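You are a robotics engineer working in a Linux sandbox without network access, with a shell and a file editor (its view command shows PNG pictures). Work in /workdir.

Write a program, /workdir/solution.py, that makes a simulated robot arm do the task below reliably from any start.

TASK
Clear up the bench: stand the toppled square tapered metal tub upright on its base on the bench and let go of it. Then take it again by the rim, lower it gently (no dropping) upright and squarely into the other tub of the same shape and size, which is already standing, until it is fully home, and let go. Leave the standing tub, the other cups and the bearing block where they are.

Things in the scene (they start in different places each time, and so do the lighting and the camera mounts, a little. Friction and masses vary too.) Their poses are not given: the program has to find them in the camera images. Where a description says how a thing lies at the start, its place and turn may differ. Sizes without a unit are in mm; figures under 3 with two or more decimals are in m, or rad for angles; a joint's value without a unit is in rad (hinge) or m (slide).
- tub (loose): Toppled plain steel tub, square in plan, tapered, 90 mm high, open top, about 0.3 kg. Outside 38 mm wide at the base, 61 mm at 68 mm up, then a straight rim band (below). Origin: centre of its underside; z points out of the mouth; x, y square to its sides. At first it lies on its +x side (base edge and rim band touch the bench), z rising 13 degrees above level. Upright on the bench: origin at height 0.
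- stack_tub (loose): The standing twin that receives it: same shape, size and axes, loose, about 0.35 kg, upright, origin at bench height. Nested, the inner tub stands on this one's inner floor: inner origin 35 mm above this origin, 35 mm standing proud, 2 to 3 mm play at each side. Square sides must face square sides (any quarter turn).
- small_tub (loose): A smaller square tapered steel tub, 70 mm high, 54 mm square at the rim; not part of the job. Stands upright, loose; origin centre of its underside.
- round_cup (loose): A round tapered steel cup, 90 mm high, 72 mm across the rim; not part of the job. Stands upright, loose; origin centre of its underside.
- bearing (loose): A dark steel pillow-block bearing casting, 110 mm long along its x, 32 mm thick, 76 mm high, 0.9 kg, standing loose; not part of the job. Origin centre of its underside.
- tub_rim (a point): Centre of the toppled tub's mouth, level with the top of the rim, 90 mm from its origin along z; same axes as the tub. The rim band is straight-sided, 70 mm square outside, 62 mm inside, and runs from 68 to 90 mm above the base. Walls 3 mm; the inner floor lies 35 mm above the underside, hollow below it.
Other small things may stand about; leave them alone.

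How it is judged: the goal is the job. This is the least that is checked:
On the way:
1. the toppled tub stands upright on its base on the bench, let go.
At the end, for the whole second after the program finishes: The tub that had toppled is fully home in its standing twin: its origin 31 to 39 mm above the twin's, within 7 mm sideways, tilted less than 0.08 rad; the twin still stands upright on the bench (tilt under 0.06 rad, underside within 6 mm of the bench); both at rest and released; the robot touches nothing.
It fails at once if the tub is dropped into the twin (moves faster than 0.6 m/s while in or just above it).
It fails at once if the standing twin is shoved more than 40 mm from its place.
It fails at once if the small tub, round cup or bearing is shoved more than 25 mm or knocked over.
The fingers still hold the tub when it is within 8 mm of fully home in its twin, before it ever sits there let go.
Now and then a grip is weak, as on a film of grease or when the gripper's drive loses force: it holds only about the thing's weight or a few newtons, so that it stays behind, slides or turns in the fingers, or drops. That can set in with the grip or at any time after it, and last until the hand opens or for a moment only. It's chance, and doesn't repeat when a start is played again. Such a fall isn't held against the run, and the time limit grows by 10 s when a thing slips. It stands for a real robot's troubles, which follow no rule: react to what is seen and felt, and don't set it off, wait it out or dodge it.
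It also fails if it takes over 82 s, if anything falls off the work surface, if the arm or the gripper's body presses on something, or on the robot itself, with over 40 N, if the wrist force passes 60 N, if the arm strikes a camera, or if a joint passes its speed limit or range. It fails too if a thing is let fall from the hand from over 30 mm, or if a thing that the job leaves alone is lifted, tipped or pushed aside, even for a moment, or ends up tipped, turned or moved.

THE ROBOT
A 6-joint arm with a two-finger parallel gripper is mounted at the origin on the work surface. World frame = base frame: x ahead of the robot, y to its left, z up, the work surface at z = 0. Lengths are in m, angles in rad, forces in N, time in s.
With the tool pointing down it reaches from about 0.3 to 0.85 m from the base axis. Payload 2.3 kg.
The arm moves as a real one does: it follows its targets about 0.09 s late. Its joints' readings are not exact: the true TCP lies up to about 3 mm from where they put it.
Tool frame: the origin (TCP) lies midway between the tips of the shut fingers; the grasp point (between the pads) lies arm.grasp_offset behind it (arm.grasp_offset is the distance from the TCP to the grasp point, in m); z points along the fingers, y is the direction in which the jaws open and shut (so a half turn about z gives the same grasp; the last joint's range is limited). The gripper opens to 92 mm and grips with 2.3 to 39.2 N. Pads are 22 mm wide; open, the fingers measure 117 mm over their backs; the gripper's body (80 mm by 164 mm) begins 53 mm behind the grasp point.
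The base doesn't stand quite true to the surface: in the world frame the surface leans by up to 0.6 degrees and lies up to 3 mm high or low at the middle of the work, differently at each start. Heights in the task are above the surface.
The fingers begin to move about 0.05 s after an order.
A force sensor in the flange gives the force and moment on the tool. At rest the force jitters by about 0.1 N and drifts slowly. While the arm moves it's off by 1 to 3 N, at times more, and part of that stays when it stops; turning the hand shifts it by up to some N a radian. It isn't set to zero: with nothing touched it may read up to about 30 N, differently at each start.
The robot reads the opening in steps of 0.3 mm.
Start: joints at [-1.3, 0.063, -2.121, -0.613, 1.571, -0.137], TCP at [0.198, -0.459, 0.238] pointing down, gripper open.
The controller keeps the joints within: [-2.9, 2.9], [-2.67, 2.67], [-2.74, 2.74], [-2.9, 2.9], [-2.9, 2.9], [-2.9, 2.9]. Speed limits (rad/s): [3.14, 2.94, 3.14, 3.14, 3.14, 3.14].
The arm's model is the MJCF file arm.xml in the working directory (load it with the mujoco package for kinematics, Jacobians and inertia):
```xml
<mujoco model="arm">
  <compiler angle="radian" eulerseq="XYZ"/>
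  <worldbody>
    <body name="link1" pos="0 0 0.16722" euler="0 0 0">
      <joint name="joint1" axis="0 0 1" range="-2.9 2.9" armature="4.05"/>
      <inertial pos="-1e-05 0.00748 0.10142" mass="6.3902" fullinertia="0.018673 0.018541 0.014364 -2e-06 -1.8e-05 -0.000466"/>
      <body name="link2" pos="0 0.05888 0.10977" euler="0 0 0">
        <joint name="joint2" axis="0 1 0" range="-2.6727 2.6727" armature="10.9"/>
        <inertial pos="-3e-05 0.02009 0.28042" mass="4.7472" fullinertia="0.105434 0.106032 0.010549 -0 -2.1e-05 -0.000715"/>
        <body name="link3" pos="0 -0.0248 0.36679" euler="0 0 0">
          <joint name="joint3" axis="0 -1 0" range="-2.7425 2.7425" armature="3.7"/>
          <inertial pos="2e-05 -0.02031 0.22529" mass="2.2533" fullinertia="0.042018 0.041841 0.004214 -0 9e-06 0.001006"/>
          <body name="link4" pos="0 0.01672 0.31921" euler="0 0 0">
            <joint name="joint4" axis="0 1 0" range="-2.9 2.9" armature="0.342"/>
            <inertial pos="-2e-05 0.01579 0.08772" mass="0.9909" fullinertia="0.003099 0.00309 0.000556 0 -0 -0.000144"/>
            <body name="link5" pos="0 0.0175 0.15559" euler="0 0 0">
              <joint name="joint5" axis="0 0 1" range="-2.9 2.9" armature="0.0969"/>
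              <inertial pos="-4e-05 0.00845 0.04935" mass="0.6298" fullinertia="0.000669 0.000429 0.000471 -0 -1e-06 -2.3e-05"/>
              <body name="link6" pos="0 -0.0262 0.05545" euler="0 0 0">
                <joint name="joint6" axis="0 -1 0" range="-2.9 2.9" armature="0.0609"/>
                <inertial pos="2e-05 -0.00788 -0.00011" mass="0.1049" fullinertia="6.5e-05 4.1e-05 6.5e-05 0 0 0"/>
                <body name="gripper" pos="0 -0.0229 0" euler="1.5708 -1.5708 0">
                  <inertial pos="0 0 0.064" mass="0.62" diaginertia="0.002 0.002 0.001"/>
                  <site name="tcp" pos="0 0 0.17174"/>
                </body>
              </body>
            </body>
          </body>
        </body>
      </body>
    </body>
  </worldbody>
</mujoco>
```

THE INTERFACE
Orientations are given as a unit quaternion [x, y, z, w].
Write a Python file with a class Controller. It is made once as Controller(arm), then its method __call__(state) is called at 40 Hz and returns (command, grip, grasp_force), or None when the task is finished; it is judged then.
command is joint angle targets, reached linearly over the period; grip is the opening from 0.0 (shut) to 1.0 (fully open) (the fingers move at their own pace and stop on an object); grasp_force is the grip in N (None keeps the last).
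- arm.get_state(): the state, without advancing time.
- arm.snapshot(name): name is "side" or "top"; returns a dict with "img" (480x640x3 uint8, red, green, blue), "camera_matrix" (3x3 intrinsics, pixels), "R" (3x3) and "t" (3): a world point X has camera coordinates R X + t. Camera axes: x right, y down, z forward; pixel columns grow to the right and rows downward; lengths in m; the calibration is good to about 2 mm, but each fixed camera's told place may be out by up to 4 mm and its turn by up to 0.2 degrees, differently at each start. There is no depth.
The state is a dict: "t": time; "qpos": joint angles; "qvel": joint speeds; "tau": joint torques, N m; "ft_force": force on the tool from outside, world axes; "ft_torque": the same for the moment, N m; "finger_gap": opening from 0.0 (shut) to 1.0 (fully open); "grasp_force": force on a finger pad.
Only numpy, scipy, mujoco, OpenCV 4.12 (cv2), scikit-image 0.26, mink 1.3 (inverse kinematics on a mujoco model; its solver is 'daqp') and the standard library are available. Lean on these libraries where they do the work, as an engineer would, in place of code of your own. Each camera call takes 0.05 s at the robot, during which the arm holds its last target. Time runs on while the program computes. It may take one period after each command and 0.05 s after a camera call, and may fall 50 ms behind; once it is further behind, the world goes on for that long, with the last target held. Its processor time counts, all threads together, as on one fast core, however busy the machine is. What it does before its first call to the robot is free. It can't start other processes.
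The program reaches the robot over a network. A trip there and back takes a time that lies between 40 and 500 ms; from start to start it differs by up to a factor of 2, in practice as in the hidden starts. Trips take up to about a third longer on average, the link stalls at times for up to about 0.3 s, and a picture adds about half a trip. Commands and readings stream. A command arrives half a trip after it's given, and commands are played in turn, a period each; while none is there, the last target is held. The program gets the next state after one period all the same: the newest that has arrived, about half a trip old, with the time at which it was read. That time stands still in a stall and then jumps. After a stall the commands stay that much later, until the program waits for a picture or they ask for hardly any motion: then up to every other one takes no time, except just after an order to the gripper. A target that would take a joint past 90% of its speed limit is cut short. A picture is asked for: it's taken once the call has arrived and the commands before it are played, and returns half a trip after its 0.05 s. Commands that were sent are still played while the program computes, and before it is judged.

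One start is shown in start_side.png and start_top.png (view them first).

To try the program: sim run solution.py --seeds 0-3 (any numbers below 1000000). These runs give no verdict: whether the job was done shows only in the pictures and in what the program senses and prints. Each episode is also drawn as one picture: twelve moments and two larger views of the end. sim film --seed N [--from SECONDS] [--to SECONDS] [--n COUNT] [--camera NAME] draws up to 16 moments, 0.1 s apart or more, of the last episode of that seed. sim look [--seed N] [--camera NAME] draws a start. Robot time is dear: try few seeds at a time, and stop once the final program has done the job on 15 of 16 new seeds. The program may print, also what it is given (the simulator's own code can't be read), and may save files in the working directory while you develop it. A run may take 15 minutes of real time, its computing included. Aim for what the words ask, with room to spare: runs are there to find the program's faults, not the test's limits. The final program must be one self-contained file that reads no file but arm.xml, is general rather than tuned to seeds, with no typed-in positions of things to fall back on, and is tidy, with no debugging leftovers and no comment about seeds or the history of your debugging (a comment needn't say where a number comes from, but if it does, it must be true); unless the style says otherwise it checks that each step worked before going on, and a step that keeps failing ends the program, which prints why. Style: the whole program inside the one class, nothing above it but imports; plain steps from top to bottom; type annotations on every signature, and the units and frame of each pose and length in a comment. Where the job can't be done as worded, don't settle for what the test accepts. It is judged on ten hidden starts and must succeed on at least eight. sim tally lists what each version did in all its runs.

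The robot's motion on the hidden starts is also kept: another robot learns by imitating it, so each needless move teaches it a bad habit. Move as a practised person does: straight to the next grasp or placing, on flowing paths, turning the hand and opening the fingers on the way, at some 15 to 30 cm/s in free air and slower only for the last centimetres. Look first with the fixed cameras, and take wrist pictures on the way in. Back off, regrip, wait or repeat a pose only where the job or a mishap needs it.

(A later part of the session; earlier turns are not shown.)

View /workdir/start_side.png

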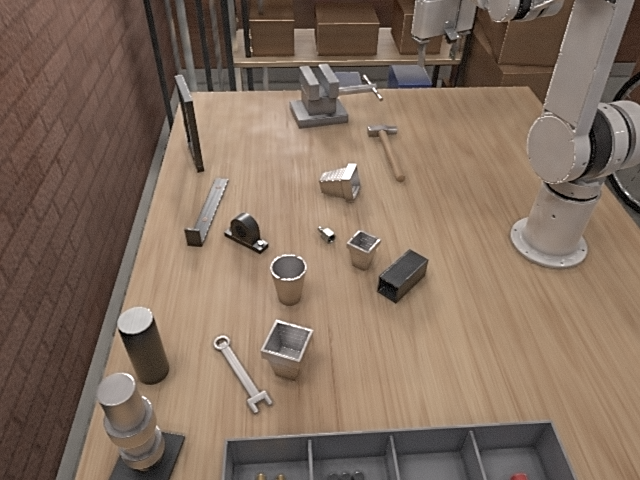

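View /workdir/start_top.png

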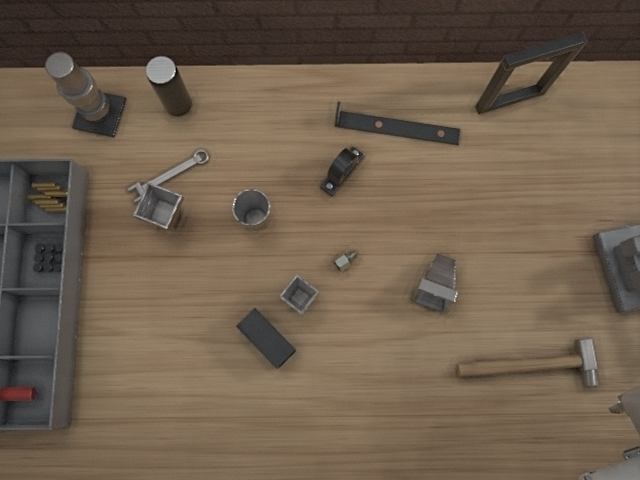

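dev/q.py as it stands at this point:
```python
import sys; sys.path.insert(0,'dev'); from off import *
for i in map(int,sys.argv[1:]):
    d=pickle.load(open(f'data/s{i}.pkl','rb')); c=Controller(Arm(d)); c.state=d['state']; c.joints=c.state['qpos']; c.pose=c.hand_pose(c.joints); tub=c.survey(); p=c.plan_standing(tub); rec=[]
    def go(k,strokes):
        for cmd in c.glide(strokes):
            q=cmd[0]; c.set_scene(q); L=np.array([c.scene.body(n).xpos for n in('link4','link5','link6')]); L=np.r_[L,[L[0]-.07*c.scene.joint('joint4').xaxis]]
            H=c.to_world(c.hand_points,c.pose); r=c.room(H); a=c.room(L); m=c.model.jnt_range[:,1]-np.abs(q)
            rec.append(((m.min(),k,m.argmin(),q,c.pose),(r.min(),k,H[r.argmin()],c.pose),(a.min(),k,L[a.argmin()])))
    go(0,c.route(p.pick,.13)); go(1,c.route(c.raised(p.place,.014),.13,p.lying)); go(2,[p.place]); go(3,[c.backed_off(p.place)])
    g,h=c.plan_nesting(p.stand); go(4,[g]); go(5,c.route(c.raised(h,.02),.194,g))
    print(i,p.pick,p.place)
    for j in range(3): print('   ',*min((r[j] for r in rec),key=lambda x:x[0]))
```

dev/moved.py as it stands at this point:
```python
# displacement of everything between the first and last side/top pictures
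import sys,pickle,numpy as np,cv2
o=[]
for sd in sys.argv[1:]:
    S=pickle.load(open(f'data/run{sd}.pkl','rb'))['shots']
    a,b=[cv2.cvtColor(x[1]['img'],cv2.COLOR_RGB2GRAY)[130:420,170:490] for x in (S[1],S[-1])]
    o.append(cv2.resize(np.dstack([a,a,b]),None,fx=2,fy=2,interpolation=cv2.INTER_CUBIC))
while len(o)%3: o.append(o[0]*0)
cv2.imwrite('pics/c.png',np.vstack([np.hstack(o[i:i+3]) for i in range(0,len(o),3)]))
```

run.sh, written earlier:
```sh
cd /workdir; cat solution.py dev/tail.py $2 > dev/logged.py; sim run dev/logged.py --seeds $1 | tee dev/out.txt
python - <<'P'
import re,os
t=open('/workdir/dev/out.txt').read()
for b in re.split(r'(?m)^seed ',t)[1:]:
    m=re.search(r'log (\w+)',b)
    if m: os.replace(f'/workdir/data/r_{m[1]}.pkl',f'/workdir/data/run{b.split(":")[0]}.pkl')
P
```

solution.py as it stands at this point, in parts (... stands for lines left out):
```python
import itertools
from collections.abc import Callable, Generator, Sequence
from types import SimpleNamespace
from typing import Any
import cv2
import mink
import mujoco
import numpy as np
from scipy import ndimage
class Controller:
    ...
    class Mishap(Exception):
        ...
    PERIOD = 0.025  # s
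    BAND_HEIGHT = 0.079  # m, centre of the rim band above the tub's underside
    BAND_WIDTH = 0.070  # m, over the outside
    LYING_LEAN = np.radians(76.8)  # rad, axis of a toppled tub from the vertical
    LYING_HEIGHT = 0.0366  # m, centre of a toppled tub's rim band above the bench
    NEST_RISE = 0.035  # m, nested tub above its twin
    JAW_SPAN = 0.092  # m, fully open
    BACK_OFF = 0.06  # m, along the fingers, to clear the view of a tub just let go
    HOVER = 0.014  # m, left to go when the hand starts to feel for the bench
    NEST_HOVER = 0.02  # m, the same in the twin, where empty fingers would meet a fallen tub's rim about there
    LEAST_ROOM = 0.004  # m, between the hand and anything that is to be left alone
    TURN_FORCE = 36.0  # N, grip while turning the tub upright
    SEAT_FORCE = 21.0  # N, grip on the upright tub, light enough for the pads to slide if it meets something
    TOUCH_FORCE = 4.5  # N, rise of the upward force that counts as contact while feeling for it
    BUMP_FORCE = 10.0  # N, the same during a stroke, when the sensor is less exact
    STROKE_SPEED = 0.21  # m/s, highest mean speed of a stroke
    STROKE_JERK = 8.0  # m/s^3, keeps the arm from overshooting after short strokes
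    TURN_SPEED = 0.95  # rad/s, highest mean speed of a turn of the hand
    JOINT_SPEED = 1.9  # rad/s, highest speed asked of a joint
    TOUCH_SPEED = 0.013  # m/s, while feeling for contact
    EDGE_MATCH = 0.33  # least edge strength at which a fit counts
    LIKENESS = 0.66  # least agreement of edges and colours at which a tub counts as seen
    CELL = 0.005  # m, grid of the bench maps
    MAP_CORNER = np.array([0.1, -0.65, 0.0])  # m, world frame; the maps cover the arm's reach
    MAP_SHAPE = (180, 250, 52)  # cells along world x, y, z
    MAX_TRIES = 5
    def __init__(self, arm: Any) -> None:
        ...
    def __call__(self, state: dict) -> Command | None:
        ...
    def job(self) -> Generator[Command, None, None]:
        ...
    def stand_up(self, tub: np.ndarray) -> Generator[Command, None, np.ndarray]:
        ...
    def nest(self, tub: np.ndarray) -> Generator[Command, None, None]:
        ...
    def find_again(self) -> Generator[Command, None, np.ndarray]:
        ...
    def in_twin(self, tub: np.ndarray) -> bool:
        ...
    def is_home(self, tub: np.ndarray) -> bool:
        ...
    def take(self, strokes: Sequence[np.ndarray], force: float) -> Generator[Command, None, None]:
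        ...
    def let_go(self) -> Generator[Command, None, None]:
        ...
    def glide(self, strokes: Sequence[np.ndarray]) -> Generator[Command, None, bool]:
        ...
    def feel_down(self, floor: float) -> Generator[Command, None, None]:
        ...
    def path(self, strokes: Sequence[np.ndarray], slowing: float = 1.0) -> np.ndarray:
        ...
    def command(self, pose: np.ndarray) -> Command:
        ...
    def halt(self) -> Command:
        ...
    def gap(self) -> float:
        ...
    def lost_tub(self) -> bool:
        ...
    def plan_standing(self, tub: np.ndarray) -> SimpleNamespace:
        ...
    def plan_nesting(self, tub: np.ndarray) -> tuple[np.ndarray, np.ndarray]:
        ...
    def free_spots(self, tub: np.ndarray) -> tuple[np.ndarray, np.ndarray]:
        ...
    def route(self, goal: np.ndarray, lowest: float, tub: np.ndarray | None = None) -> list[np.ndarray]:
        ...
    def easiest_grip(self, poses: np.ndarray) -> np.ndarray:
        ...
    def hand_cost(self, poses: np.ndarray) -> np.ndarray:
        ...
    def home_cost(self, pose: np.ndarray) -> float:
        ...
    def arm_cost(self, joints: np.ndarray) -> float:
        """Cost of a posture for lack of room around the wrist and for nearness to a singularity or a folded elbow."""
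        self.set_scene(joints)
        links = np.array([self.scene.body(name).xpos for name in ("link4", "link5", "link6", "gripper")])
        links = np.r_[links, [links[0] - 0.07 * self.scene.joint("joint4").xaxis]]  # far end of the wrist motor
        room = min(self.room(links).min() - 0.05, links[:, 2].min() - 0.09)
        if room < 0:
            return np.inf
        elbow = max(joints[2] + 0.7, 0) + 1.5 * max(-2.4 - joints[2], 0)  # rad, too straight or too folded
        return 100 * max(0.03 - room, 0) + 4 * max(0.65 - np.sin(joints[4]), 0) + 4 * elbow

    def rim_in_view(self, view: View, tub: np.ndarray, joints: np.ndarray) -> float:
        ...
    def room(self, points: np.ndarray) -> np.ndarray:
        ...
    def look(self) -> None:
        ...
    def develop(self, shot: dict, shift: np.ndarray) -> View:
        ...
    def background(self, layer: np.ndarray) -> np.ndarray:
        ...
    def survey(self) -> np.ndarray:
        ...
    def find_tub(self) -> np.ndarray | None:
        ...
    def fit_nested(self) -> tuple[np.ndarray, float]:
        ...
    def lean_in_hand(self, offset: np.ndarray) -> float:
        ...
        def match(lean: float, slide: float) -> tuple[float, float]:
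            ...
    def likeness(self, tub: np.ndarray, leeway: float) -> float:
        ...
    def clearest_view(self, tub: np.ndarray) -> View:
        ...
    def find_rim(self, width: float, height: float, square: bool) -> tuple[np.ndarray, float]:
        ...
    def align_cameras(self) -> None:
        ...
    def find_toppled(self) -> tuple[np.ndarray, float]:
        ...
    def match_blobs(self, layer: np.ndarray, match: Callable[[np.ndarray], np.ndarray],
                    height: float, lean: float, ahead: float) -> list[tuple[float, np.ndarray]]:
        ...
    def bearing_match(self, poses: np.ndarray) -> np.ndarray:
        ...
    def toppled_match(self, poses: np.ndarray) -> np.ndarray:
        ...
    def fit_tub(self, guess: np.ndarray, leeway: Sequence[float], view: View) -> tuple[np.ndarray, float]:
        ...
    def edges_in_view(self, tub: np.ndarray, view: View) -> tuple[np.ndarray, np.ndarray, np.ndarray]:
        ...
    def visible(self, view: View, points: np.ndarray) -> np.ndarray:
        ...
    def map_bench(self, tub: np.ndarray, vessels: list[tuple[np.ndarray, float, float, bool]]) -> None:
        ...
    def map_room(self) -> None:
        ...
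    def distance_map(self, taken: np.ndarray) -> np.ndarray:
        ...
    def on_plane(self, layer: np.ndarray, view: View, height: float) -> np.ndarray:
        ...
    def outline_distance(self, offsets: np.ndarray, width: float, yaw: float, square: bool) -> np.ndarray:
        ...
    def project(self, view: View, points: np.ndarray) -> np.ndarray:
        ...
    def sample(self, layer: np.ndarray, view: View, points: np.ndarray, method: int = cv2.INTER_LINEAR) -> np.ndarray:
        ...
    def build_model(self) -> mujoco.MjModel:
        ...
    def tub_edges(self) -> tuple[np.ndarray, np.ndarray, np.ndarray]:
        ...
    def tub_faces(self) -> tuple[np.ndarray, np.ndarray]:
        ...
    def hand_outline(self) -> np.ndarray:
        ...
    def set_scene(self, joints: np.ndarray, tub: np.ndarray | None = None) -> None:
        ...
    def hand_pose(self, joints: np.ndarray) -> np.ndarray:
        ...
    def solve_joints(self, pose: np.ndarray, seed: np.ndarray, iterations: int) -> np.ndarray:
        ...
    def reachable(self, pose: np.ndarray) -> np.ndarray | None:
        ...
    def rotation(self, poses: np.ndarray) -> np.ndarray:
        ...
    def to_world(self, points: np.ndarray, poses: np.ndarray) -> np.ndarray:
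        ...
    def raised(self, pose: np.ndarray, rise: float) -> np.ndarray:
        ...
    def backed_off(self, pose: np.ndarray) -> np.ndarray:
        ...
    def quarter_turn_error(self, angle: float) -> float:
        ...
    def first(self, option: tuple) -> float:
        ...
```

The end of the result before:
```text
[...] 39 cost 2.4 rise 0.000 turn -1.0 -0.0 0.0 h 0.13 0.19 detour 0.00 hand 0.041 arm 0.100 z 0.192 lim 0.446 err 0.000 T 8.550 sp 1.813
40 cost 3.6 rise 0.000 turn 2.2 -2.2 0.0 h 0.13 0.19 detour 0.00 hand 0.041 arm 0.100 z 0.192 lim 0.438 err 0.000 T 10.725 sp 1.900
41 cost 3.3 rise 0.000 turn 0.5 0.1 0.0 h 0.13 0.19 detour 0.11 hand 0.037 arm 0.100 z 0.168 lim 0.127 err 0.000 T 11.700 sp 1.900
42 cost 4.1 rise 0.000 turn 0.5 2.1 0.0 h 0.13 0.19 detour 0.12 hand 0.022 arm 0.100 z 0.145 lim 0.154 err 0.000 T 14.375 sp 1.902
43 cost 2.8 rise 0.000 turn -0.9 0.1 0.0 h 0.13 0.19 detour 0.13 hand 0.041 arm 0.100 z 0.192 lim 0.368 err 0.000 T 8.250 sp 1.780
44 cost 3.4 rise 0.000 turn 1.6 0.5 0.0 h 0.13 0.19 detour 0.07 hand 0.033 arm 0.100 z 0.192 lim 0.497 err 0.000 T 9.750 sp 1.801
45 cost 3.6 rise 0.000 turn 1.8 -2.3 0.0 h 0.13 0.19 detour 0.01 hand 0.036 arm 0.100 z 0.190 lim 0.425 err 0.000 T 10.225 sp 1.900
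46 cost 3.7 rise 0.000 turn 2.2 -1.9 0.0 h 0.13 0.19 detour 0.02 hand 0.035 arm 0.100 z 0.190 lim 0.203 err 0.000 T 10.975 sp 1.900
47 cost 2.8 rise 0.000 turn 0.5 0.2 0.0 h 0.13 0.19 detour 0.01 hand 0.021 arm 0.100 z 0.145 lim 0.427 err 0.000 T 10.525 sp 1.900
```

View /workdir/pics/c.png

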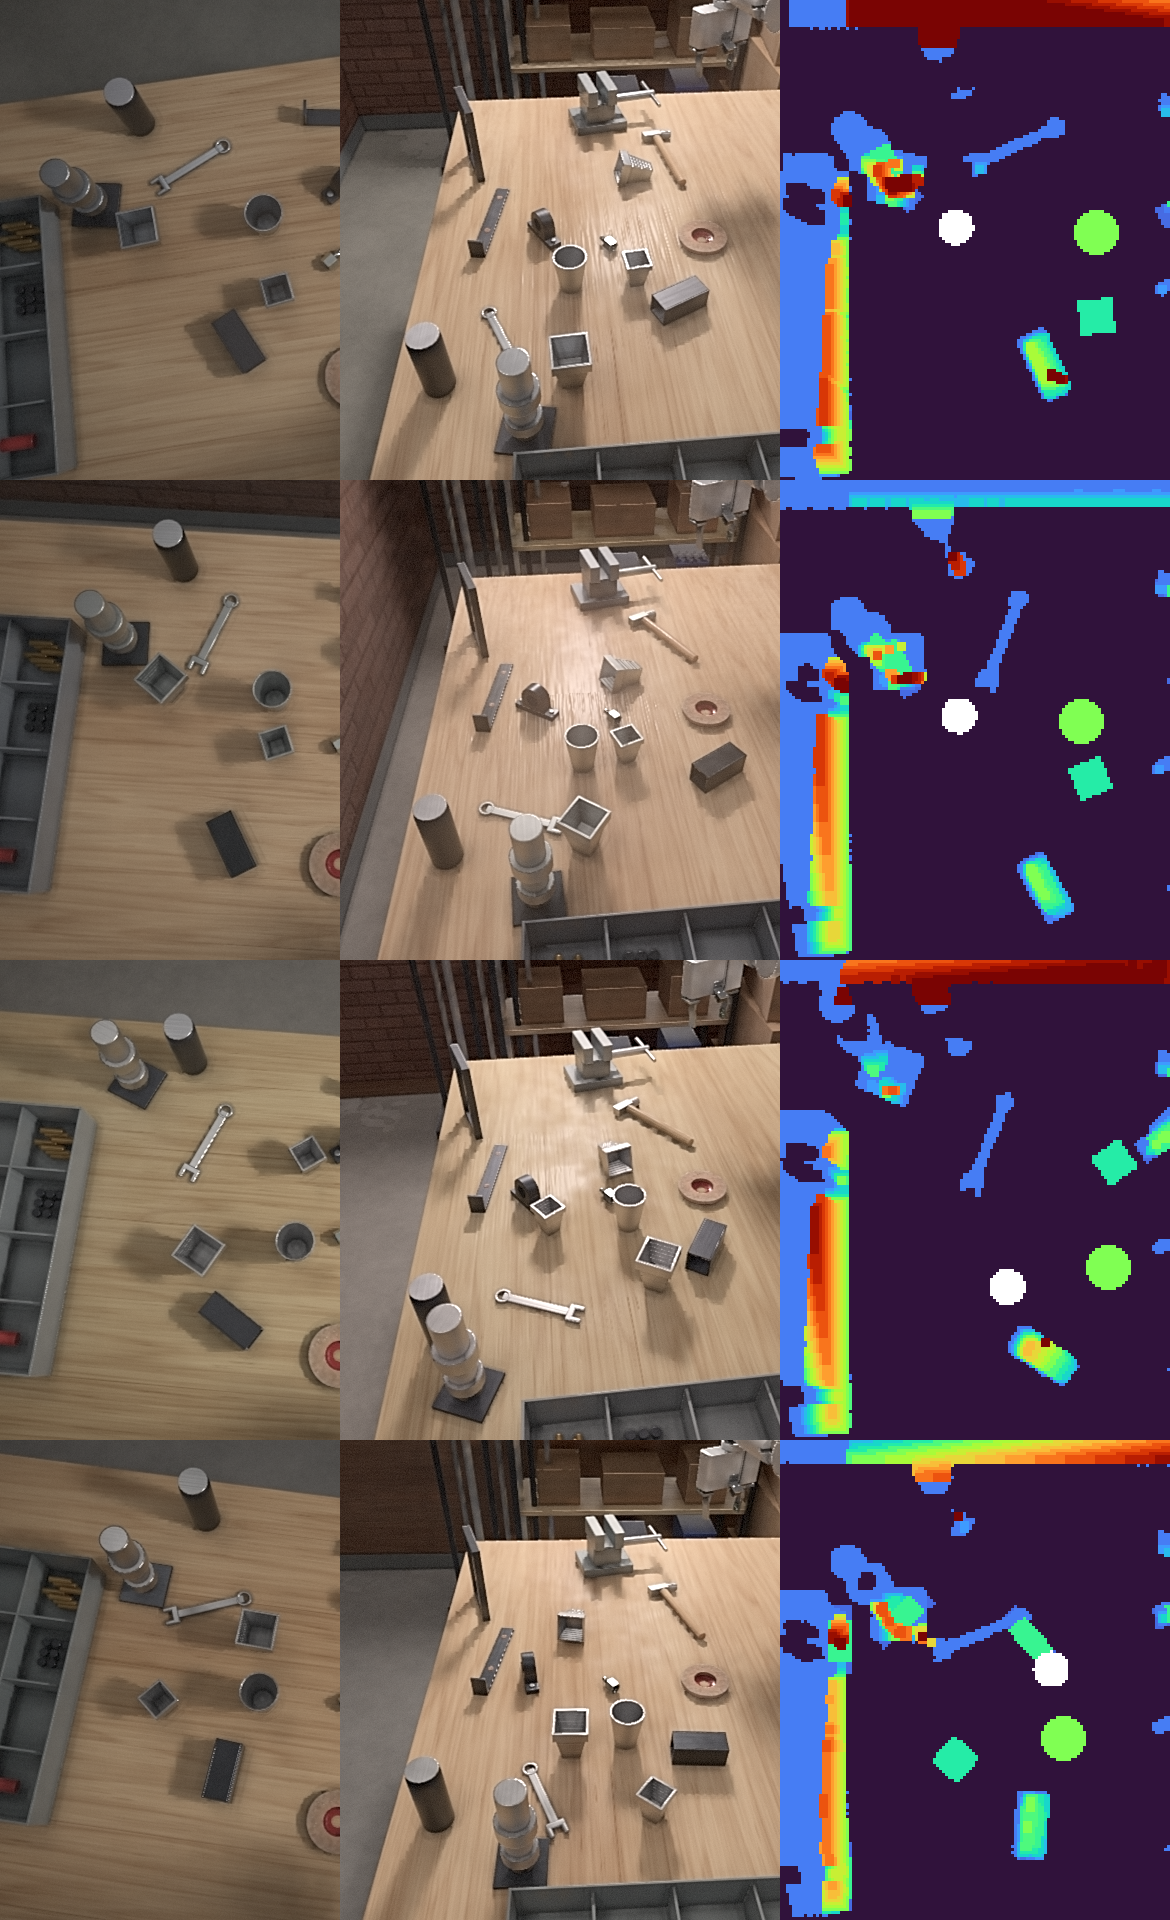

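```bash
cd /workdir; sed -i 's/1.5 \* max(-2.4 - joints\[2\], 0)/4 * max(-2.45 - joints[2], 0)/' solution.py; python dev/q.py 29 6 | grep -A1 '^[0-9]'; for s in 29 36 42 47; do bash dev/run.sh $s; done; python dev/moved.py 29 36 42 47
```

View /workdir/pics/c.png

```text
29 [ 0.414 -0.129  0.037 -1.119 -0.559] [ 0.625  0.22   0.079 -1.176  0.782]
    0.0 0 2 [-0.676  0.39  -2.693 -1.838  1.403  0.432] [ 0.344 -0.235  0.168 -1.133 -0.379]
--
6 [ 0.433 -0.158  0.037 -1.253 -0.559] [ 0.61  -0.11   0.079 -1.823  0.782]
    0.03936488294725038 0 2 [-0.655  0.442 -2.653 -1.859  1.363  0.537] [ 0.363 -0.247  0.165 -1.227 -0.392]
seed 29: ran (19.8 s, 0.74 s of it while the program computed)
  peaks (forces smoothed over 0.04 s; joint_speed as a share of its limit): {'wrist_N': 11.51, 'joint_speed': 0.6}
  printed:
    0.5 plan 4.2 [ 0.4136 -0.1292  0.0366 -1.1194 -0.5585] [ 0.625   0.22    0.079  -1.1758  0.7819]
    8.0 like [ 0.625   0.22    0.093  -1.1758  0.    ] 0.85
    9.6 release z 80.8
    11.5 like [ 0.6241  0.2224  0.079  -1.1647  0.    ] 0.89
    11.5 nest [ 0.624   0.2224  0.079  -1.1647  0.    ] [ 0.5491  0.3262  0.114  -1.1758  0.    ] shift [-0.0001 -0.    ]
    16.8 release z 112.5
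    18.4 nested [ 0.8889  0.     36.5556  0.      0.    ] 0.47
    Done: the tub is home in its twin.
    log 2505e0
seed 29 drawn, picture: /workdir/pics/film_67_29.png
1 run
seed 36: ran (18.72 s, 0.45 s of it while the program computed)
  peaks (forces smoothed over 0.04 s; joint_speed as a share of its limit): {'wrist_N': 9.82, 'joint_speed': 0.6}
  printed:
    0.4 plan 6.0 [ 0.4526 -0.3149  0.0463  0.0556  0.6981] [ 0.495   0.3393  0.079   0.0667 -0.6423]
    7.6 like [0.505  0.34   0.093  0.0667 0.    ] 0.93
    8.8 release z 81.2
    10.3 like [0.5008 0.3398 0.079  0.0722 0.    ] 0.92
    10.3 nest [0.5008 0.3397 0.079  0.0722 0.    ] [0.6185 0.3044 0.114  0.0667 0.    ] shift [ 0.     -0.0001]
    15.8 release z 113.8
    17.4 nested [ 2.2222  0.     35.4444  0.      0.    ] 0.49
    Done: the tub is home in its twin.
    log 4eb011
seed 36 drawn, picture: /workdir/pics/film_68_36.png
1 run
seed 42: ran (24.2 s, 0.48 s of it while the program computed)
  peaks (forces smoothed over 0.04 s; joint_speed as a share of its limit): {'wrist_N': 24.29, 'joint_speed': 0.6}
  printed:
    0.6 plan 4.1 [ 0.675  -0.1898  0.0366 -0.6843  0.1396] [ 0.475  -0.125   0.079   1.3875 -1.2008]
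    11.4 like [ 0.475  -0.125   0.093   1.3875  0.    ] 0.82
    12.5 release z 84.0
    14.2 like [ 0.4759 -0.1281  0.079   1.393   0.    ] 0.86
    14.2 nest [ 0.4745 -0.1278  0.079   1.393   0.    ] [0.5154 0.1798 0.114  1.3875 0.    ] shift [-0.0014  0.0003]
    21.0 release z 116.1
    22.8 nested [  0.2222   0.      36.7778 -11.1111   0.    ] 0.52
    Done: the tub is home in its twin.
    log bf128e
seed 42 drawn, picture: /workdir/pics/film_69_42.png
1 run
seed 47: ran (20.26 s, 0.49 s of it while the program computed)
  peaks (forces smoothed over 0.04 s; joint_speed as a share of its limit): {'wrist_N': 18.69, 'joint_speed': 0.6}
  printed:
    0.5 plan 2.8 [ 0.4852 -0.3336  0.0366 -0.6921 -0.1396] [ 0.49   -0.14    0.079  -0.5019  1.2008]
    7.2 like [ 0.49   -0.14    0.093  -0.5019  0.    ] 0.88
    8.4 release z 83.2
    10.1 like [ 0.4878 -0.136   0.079  -0.4908  0.    ] 0.93
    10.1 nest [ 0.4866 -0.1381  0.079  -0.4908  0.    ] [ 0.5649  0.0604  0.114  -0.5019  0.    ] shift [-0.0012 -0.0021]
    17.0 release z 114.0
    18.9 nested [ 1.1111  0.     33.2222  5.5556  0.    ] 0.47
    Done: the tub is home in its twin.
    log 7e462a
seed 47 drawn, picture: /workdir/pics/film_70_47.png
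1 run
```

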